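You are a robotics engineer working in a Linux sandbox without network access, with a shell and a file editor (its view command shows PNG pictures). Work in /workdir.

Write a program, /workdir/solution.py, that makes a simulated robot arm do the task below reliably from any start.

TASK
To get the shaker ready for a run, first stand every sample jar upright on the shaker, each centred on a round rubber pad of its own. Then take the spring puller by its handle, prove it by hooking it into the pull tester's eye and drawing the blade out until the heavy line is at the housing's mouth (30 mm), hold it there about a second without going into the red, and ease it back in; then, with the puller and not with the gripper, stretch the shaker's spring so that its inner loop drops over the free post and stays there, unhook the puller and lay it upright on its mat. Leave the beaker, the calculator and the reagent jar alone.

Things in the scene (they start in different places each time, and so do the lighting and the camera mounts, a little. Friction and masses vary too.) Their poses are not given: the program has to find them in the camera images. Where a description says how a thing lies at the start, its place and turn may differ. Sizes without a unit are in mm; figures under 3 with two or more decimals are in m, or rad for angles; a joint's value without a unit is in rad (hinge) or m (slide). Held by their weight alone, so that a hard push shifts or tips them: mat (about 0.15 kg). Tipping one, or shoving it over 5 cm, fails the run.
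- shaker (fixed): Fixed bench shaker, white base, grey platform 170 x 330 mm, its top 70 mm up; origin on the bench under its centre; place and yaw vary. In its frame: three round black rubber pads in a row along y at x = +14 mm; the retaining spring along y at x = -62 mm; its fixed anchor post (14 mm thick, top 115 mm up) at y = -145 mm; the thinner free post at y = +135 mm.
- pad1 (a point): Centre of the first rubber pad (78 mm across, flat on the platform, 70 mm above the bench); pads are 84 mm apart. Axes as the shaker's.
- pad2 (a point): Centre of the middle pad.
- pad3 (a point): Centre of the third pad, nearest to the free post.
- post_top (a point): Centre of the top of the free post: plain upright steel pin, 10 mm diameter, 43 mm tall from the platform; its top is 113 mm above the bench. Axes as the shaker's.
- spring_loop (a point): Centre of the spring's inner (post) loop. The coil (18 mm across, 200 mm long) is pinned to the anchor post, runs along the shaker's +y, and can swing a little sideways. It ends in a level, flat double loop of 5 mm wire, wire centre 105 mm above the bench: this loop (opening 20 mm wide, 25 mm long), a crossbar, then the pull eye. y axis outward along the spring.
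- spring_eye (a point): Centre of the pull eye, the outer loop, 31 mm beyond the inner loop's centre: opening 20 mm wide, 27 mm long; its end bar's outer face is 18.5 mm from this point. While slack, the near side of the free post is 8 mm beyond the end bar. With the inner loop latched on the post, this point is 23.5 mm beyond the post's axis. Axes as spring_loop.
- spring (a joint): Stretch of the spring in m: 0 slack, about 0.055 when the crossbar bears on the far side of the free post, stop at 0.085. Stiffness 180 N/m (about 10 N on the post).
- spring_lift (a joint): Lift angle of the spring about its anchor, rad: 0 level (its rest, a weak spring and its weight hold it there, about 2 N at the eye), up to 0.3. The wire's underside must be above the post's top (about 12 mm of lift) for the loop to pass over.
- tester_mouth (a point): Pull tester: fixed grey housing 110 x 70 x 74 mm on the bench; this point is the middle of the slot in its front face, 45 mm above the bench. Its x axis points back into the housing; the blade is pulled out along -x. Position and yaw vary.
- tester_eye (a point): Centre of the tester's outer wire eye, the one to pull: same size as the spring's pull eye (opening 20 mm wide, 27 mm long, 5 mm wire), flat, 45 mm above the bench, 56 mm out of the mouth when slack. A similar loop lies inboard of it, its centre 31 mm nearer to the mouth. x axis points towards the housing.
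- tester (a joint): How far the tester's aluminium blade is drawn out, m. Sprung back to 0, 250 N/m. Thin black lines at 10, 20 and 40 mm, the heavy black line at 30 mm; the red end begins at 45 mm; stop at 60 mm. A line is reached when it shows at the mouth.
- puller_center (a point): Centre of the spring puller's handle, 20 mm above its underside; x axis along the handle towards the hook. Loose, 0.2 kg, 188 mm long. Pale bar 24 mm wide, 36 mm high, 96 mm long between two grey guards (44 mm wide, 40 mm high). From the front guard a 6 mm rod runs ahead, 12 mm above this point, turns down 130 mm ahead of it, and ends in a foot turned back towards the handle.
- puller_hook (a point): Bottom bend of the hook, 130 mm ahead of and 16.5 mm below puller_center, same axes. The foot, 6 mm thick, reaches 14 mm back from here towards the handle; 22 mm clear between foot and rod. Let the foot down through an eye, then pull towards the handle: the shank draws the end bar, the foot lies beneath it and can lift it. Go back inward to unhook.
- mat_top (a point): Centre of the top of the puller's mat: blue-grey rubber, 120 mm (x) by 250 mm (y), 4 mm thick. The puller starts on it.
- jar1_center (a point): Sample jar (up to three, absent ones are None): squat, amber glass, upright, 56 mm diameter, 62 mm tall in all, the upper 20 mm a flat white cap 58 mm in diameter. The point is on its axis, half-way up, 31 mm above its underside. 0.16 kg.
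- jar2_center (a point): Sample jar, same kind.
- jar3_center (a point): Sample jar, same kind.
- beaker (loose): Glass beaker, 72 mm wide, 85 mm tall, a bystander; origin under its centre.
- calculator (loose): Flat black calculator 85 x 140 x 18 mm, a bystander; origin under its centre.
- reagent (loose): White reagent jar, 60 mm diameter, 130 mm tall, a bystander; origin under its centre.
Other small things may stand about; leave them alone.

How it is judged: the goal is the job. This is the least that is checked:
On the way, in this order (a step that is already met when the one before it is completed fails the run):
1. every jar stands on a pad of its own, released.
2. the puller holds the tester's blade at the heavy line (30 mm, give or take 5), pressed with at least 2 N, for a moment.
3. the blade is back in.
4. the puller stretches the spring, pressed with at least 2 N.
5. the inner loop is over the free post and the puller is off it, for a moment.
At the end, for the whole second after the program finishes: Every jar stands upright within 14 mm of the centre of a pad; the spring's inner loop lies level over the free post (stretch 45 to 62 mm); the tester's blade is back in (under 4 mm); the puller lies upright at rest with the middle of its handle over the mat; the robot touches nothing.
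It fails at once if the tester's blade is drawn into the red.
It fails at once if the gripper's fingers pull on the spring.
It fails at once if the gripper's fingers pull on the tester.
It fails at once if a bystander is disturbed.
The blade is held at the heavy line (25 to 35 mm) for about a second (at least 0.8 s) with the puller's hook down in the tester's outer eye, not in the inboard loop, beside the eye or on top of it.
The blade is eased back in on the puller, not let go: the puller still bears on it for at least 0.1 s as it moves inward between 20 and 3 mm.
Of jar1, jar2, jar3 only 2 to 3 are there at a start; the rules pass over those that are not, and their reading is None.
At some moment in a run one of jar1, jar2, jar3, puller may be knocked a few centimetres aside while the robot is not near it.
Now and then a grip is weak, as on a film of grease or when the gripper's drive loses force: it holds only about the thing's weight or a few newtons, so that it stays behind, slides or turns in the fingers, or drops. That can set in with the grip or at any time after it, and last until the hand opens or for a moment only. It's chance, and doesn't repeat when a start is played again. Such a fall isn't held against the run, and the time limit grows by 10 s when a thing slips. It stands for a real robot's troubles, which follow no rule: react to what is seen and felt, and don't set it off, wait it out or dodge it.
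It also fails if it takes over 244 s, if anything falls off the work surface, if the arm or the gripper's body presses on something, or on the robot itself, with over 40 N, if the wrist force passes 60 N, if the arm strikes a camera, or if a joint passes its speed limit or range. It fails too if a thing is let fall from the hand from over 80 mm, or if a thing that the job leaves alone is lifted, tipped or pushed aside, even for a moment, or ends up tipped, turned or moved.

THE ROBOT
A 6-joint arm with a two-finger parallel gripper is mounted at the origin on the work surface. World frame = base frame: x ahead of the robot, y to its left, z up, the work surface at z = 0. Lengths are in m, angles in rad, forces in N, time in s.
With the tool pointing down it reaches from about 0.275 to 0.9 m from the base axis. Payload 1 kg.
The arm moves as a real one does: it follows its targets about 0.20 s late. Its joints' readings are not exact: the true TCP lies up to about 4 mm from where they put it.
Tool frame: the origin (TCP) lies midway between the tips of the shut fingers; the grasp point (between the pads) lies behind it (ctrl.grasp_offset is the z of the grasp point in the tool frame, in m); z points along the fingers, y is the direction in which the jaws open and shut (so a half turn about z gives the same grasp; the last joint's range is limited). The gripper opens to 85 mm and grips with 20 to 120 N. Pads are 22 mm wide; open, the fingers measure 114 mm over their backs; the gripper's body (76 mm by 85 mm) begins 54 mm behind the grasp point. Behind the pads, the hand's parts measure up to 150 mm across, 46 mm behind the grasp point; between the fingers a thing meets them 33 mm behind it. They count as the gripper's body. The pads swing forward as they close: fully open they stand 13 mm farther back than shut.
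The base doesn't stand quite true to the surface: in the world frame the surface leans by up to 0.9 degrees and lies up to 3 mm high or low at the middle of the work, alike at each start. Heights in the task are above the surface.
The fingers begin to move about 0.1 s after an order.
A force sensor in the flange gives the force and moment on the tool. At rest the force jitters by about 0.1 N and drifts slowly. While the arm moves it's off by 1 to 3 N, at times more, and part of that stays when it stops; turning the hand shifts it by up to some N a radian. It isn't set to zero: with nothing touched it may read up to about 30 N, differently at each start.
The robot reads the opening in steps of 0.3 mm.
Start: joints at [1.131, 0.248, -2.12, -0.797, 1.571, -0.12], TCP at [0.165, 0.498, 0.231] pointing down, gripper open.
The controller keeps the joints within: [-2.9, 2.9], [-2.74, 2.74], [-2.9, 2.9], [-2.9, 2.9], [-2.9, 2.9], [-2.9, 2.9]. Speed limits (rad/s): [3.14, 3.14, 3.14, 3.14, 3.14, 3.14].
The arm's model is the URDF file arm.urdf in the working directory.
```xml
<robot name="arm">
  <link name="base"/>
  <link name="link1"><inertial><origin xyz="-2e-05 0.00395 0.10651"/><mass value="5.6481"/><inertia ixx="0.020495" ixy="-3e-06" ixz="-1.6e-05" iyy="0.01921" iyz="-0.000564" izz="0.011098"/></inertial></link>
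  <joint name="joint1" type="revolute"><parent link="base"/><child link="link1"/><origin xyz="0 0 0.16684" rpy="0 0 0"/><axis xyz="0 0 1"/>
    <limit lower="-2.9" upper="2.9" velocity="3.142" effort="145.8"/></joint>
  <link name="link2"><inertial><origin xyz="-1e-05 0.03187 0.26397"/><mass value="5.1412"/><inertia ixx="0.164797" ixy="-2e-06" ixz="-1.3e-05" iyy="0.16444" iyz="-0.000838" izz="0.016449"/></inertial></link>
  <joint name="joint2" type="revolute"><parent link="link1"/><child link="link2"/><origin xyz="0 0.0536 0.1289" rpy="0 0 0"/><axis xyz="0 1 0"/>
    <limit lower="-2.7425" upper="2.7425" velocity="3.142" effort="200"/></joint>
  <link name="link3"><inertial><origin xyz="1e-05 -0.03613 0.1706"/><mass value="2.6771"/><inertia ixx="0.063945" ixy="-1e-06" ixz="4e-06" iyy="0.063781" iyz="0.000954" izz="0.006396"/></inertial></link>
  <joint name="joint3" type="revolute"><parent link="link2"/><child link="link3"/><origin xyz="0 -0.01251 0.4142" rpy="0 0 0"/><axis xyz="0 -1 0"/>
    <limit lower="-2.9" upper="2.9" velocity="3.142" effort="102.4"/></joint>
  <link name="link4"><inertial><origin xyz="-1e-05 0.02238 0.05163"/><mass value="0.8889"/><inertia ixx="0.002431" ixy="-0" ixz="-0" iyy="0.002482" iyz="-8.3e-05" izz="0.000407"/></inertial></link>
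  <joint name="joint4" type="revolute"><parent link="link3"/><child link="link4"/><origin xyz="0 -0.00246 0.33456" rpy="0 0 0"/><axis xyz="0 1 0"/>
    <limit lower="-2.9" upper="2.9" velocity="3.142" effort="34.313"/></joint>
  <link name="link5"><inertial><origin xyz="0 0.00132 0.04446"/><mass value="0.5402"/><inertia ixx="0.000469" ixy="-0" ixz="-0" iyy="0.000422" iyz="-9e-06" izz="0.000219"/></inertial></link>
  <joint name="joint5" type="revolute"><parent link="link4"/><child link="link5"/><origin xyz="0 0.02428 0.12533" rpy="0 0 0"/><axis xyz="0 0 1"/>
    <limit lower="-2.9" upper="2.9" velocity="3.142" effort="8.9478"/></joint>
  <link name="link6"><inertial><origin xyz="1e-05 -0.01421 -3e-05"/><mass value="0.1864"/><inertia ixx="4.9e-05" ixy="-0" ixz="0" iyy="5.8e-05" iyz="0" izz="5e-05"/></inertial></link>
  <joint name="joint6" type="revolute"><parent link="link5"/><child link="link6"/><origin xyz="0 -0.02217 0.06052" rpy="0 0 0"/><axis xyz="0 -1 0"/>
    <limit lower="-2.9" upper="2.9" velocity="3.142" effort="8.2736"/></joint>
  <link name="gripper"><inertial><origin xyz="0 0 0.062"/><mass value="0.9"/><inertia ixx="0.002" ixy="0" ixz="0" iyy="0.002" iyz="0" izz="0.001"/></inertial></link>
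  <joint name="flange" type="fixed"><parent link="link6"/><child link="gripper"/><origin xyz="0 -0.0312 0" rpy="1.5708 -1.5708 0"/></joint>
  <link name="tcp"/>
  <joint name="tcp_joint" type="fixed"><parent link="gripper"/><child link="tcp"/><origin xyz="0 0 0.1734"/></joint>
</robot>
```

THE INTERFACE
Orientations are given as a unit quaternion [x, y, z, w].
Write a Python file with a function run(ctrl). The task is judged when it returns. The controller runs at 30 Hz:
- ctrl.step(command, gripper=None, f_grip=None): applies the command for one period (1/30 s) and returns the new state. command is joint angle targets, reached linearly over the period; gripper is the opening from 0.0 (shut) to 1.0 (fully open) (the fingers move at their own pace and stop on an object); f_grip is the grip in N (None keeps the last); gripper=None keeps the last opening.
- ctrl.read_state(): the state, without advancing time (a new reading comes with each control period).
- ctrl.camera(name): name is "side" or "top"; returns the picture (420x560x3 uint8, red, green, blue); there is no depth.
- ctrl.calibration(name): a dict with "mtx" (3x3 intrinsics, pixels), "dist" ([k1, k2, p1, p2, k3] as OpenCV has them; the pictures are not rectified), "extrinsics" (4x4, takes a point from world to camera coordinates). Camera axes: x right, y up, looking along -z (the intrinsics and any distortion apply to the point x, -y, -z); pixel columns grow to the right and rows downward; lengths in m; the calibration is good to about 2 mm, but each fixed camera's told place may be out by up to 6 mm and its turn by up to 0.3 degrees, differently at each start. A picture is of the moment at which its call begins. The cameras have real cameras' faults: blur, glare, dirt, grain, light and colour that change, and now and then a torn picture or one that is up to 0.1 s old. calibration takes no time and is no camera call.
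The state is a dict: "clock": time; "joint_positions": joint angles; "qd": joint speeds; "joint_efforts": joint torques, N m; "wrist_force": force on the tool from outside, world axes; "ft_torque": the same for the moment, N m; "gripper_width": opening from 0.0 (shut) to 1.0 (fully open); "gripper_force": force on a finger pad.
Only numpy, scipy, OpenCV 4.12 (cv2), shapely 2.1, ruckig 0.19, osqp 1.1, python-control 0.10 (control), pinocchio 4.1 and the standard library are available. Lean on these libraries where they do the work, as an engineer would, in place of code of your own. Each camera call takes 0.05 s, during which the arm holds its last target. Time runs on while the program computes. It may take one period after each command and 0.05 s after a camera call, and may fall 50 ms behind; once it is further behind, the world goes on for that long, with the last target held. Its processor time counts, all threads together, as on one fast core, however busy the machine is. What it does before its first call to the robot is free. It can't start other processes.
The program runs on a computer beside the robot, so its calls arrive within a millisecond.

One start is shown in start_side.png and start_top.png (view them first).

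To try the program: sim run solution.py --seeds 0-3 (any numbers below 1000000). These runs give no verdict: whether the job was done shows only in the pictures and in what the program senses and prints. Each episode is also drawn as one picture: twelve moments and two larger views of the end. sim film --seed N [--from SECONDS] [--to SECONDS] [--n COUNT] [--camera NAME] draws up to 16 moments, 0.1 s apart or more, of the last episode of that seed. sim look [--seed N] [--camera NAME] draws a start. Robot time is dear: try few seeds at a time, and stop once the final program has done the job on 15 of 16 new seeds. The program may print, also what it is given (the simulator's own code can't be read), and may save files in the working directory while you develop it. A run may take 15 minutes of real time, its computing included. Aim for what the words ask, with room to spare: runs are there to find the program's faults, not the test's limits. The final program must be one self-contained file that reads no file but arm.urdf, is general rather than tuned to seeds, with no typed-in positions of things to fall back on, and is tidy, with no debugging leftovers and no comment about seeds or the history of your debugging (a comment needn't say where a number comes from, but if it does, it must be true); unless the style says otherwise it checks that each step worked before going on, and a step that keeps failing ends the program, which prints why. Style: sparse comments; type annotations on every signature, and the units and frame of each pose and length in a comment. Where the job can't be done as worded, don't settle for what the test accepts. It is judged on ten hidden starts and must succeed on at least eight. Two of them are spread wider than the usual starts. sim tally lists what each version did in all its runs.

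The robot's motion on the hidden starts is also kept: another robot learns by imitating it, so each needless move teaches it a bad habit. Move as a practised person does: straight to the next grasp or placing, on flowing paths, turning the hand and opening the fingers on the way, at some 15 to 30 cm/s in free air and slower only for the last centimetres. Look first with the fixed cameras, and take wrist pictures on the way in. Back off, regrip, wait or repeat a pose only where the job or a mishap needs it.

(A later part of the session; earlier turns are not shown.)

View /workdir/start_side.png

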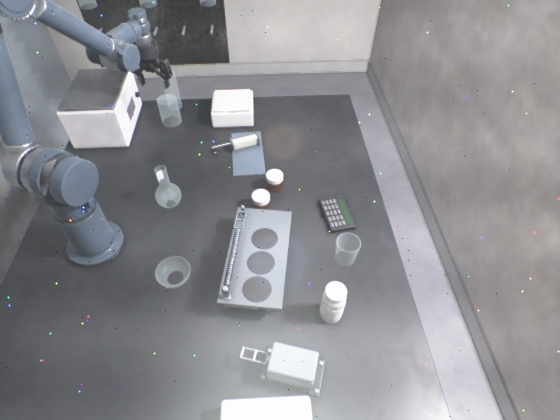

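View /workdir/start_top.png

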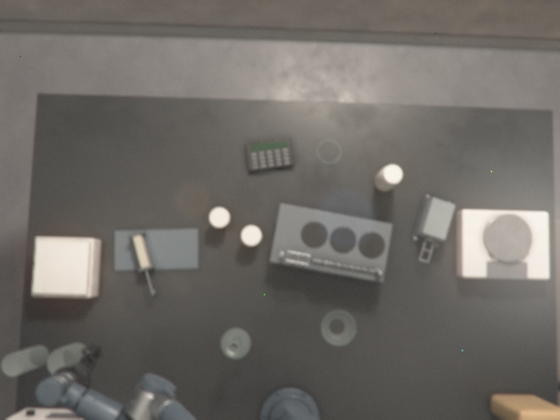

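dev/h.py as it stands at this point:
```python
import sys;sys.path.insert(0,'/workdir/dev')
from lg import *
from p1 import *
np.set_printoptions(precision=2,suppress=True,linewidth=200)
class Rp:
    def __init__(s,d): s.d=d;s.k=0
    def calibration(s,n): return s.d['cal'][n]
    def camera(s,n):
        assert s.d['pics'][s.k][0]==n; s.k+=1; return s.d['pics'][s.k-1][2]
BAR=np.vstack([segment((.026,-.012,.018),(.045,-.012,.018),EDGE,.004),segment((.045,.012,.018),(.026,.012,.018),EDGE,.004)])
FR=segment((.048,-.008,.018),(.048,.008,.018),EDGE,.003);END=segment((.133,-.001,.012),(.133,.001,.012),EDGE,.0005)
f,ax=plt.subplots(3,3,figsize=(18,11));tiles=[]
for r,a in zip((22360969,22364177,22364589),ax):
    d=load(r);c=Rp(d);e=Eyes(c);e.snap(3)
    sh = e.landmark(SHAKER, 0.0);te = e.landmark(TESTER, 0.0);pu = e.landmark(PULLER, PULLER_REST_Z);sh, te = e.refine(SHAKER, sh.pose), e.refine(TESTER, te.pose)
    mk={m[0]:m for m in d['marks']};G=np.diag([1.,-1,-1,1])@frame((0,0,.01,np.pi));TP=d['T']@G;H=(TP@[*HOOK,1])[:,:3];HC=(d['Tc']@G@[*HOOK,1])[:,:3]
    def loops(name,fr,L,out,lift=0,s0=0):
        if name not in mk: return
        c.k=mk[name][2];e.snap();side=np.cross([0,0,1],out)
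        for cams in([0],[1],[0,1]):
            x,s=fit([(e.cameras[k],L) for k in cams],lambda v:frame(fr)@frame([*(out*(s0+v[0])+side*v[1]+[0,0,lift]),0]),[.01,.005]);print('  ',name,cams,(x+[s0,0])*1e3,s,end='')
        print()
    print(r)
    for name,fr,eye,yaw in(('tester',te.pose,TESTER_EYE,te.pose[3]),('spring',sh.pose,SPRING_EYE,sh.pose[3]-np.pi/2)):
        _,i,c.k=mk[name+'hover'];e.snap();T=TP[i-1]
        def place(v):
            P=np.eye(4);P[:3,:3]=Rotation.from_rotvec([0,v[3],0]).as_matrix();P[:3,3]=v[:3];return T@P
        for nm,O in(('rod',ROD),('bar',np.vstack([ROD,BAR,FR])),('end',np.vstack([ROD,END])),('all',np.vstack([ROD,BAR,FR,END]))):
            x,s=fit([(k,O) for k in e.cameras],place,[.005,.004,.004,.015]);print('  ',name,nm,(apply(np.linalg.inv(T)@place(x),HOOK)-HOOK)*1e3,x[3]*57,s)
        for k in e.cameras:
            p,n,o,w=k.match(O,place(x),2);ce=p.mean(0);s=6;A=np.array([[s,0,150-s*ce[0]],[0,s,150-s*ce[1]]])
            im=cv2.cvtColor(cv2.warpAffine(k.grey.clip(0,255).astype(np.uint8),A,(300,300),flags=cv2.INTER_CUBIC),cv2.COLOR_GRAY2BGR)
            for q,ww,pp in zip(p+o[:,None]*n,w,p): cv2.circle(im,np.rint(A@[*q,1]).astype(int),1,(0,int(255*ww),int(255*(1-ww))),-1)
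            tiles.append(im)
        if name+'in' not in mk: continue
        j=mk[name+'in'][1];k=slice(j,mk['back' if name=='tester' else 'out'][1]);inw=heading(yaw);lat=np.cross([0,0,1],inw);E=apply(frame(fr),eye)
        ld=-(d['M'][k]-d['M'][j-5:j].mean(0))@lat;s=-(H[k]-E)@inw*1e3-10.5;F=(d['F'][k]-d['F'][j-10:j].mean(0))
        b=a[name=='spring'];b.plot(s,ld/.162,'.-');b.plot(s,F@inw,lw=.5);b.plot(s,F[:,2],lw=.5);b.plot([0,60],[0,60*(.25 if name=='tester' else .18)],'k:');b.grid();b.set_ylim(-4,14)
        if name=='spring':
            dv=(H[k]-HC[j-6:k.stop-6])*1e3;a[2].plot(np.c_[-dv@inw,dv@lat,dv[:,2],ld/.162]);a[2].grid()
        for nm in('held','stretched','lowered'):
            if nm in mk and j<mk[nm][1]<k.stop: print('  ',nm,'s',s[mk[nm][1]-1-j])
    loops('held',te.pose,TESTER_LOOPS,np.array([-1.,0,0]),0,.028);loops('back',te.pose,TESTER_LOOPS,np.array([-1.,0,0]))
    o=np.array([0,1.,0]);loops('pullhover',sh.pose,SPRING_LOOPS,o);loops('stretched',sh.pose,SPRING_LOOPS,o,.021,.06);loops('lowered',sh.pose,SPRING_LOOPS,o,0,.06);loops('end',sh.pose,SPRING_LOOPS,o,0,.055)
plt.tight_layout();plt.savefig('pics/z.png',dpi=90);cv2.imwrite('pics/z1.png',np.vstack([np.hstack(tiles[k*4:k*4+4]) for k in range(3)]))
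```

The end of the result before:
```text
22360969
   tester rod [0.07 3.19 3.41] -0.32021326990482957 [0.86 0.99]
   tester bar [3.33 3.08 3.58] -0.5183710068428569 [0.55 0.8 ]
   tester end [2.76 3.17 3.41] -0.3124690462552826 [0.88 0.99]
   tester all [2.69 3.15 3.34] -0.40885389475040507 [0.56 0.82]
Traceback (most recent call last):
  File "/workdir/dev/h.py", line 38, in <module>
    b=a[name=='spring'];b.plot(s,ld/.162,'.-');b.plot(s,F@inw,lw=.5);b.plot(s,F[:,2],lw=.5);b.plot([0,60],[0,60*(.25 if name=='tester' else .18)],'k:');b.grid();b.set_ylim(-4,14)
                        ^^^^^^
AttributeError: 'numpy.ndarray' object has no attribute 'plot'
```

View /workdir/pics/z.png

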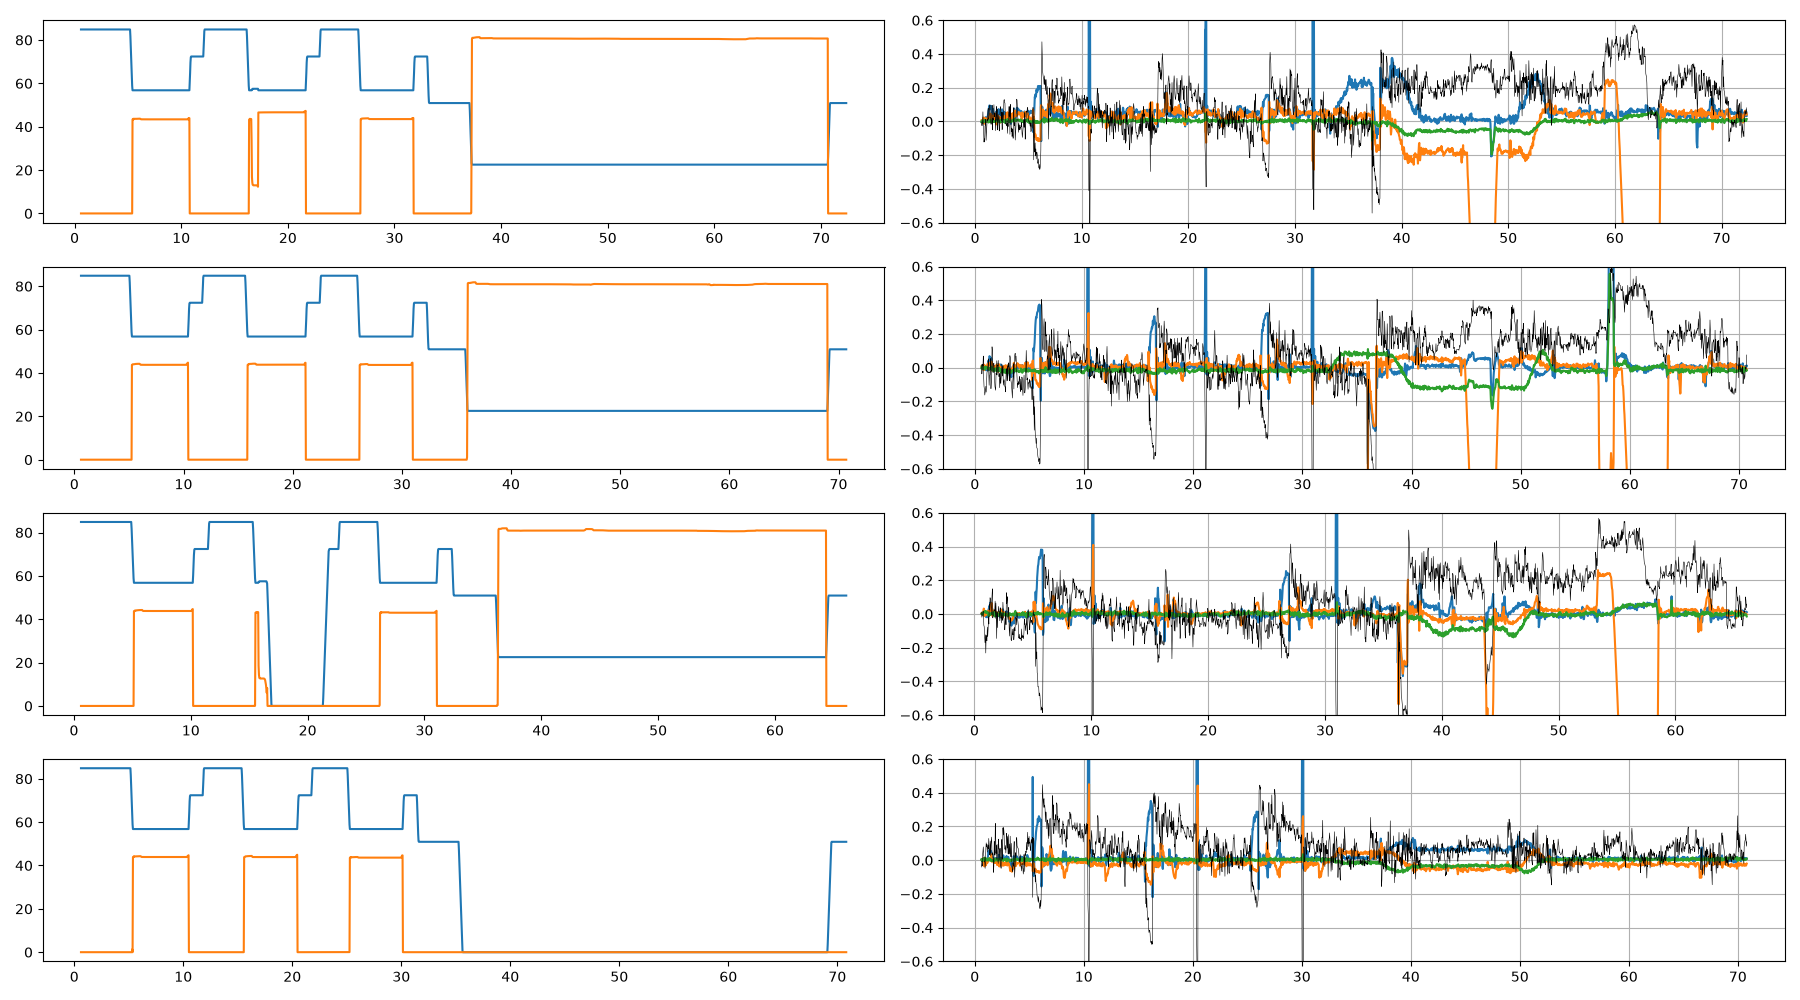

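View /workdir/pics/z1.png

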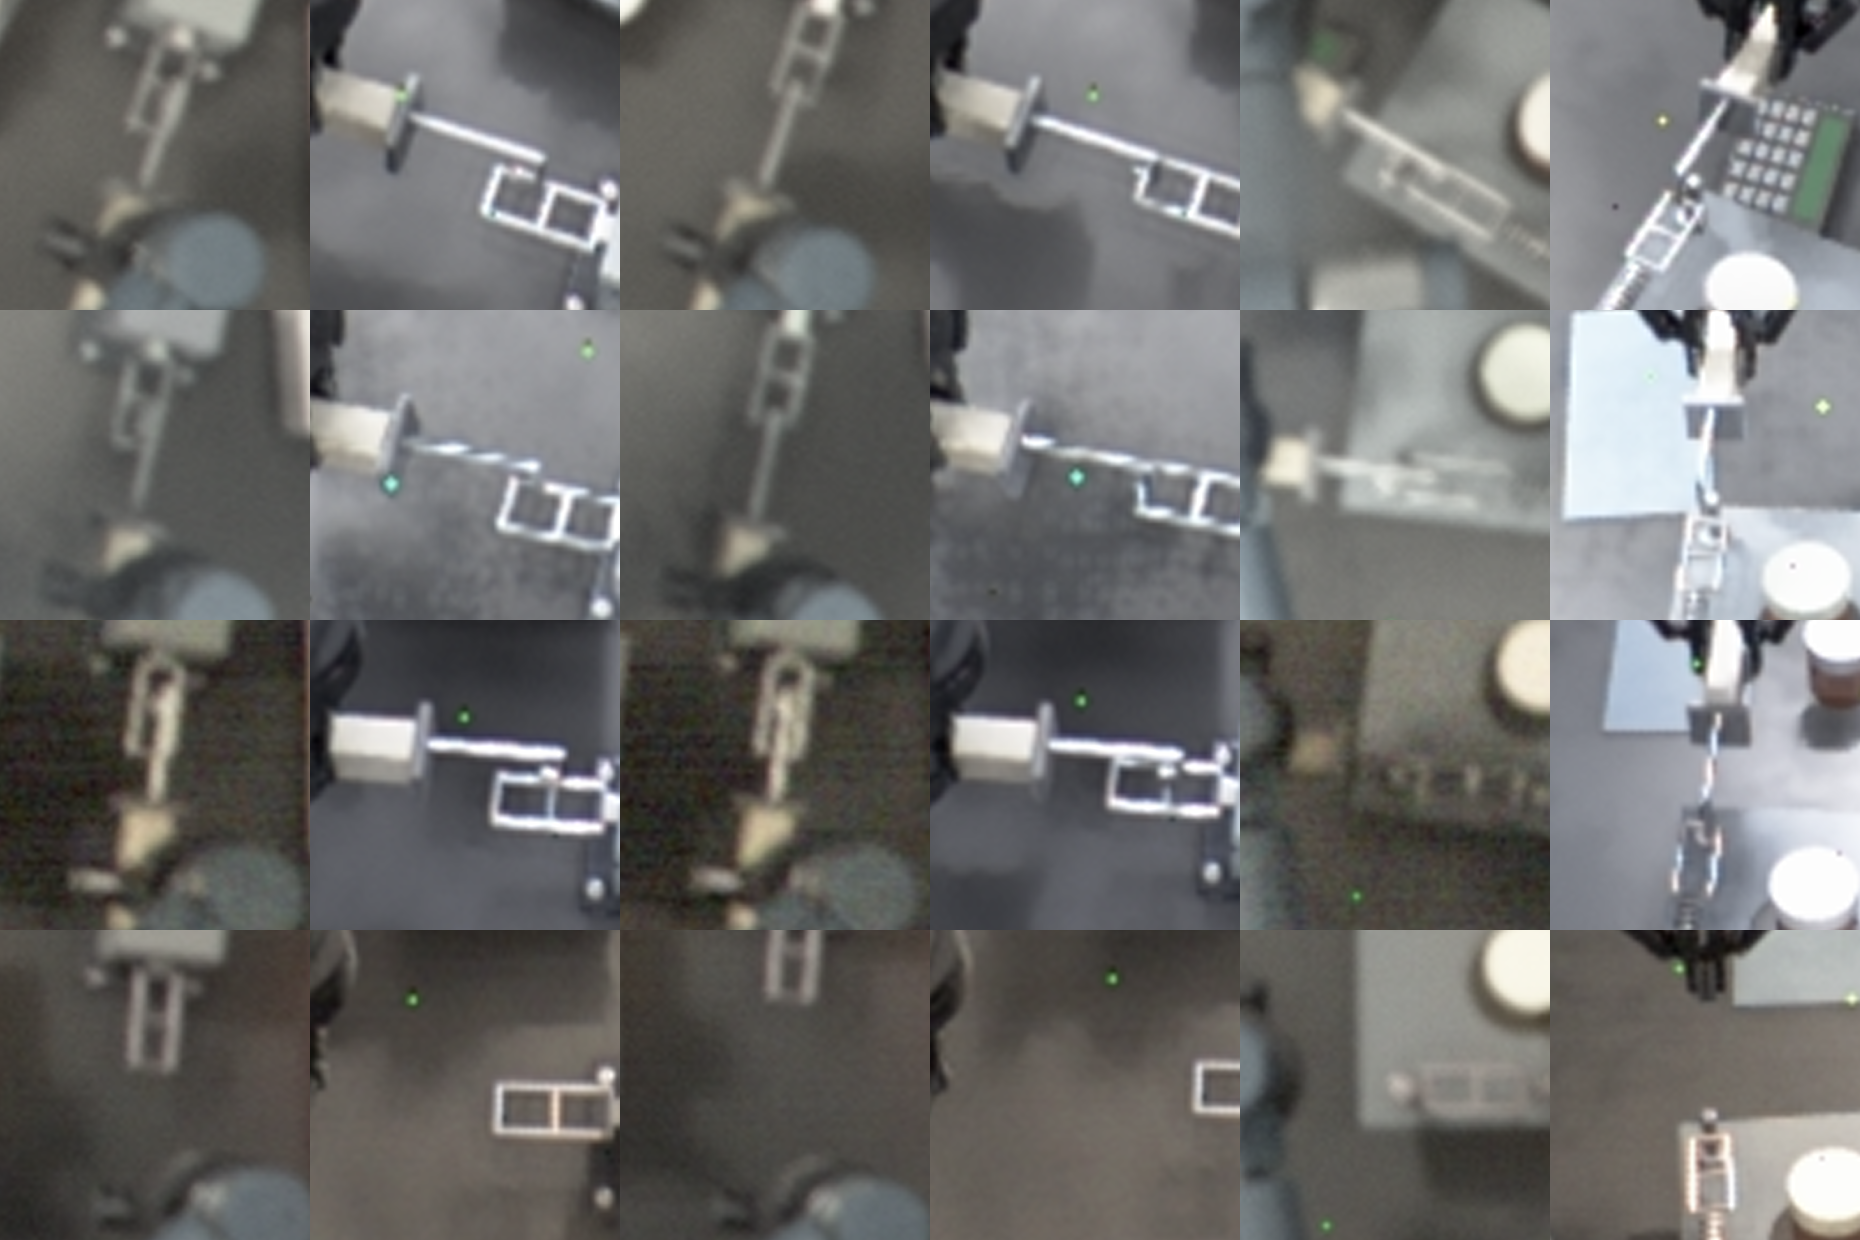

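```bash
cd /workdir; sed -i "s/b=a\[name=='spring'\]/b=a[int(name=='spring')]/" dev/h.py; python3 dev/h.py && python3 -c "
import cv2,numpy as np
a=cv2.imread('pics/z.png');b=cv2.imread('pics/z1.png');b=cv2.copyMakeBorder(b,0,0,0,a.shape[1]-b.shape[1],0);cv2.imwrite('pics/z.png',np.vstack([a,b]))"
```

```text
22360969
   tester rod [0.07 3.19 3.41] -0.32021326990482957 [0.86 0.99]
   tester bar [3.33 3.08 3.58] -0.5183710068428569 [0.55 0.8 ]
   tester end [2.76 3.17 3.41] -0.3124690462552826 [0.88 0.99]
   tester all [2.69 3.15 3.34] -0.40885389475040507 [0.56 0.82]
   held s 26.82921245393014
   spring rod [-0.01  0.55  2.03] 0.02760762099296038 [0.95 0.97]
   spring bar [-1.5   0.55  1.91] -0.12130928488405604 [0.82 0.79]
   spring end [-2.67  0.54  1.58] 0.17329093209759067 [0.91 0.96]
   spring all [-1.25  0.55  1.45] 0.10757906999242399 [0.73 0.82]
   stretched s 56.1363633336659
   lowered s 56.926791382661534
   held [0] [22.13 -0.24] [0.81]   held [1] [22.91  0.3 ] [0.96]   held [0, 1] [22.68  0.11] [0.79 0.94]
   back [0] [-0.3  -0.18] [0.56]   back [1] [-0.18  0.49] [0.93]   back [0, 1] [-0.19  0.22] [0.55 0.91]
   pullhover [0] [-1.2   0.07] [0.77]   pullhover [1] [2.22 1.96] [0.95]   pullhover [0, 1] [2.   0.76] [0.58 0.83]
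   stretched [0] [60.    0.09] [0.61]   stretched [1] [57.55  0.72] [0.93]   stretched [0, 1] [57.82  0.52] [0.62 0.93]
   lowered [0] [60.57 -2.1 ] [0.67]   lowered [1] [59.76  0.37] [0.85]   lowered [0, 1] [60.05 -1.23] [0.6  0.71]
   end [0] [53.5   1.26] [0.75]   end [1] [55.99  3.33] [0.94]   end [0, 1] [54.6   2.05] [0.67 0.78]
22364177
   tester rod [-0.    3.39 -0.89] 0.005467142942553728 [0.82 0.77]
   tester bar [-2.87  3.13 -1.64] -0.30045485199518357 [0.76 0.83]
   tester end [-1.44  3.36 -0.36] -0.1441689179302204 [0.76 0.79]
   tester all [-2.88  3.13 -1.54] -0.32889340149247775 [0.67 0.85]
   held s 26.091646622589195
   spring rod [ 0.02 -2.53  1.65] -0.06481755082600009 [0.68 0.74]
   spring bar [-3.45 -2.56 -2.58] -0.19535015473644085 [0.69 0.67]
   spring end [-7.35 -2.33  3.13] -0.2744533221832967 [0.74 0.88]
   spring all [-3.66 -2.55 -2.72] -0.19286264967499922 [0.62 0.59]
   stretched s 56.104371254745345
   lowered s 56.655578464906014
   held [0] [27.85 -1.31] [0.79]   held [1] [28.07  0.59] [0.85]   held [0, 1] [28.03  0.04] [0.65 0.8 ]
   back [0] [-0.02 -1.23] [0.72]   back [1] [-0.18  0.45] [0.89]   back [0, 1] [-0.1  -0.14] [0.63 0.84]
   pullhover [0] [-0.68 -0.86] [0.47]   pullhover [1] [-1.07  1.36] [0.75]   pullhover [0, 1] [-0.84  1.11] [0.33 0.75]
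   stretched [0] [67.9   0.18] [0.32]   stretched [1] [62.33  1.32] [0.65]   stretched [0, 1] [62.52  1.04] [0.23 0.64]
   lowered [0] [65.26 -1.84] [0.26]   lowered [1] [64.01 -0.66] [0.6]   lowered [0, 1] [64.27 -1.14] [0.22 0.59]
   end [0] [54.9  -0.88] [0.51]   end [1] [54.44  0.99] [0.59]   end [0, 1] [54.77  0.2 ] [0.46 0.57]
22364589
   tester rod [0.07 6.3  4.01] -0.3731993019454293 [0.76 0.87]
   tester bar [0.22 6.13 3.94] -0.8939780917452643 [0.4  0.73]
   tester end [2.74 6.24 4.18] -0.3639272569323863 [0.63 0.85]
   tester all [4.11 6.15 3.98] -0.860727625068651 [0.4  0.74]
   spring rod [-0.03  7.4  -1.31] 0.106335647811079 [0.12 0.92]
   spring bar [-3.28  6.46 -4.76] 0.2786249333943811 [0.39 0.78]
   spring end [7.55 8.6  6.17] -0.4850831397554275 [0.33 0.93]
   spring all [ 1.    7.33 -0.77] 0.13733458733800957 [0.24 0.82]
   stretched s 56.862205277367465
   lowered s 57.25941712344867
   pullhover [0] [0.9  4.03] [0.46]   pullhover [1] [0.84 0.01] [0.94]   pullhover [0, 1] [0.85 0.03] [0.43 0.94]
   stretched [0] [58.02 -1.05] [0.49]   stretched [1] [58.89 -0.61] [0.8]   stretched [0, 1] [58.35 -0.77] [0.48 0.79]
   lowered [0] [58.03 -2.8 ] [0.48]   lowered [1] [56.81 -2.51] [0.74]   lowered [0, 1] [57.95 -2.59] [0.48 0.73]
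   end [0] [55.43  1.14] [0.39]   end [1] [56.11 -1.46] [0.91]   end [0, 1] [55.54 -1.45] [0.37 0.91]
```

View /workdir/pics/z.png

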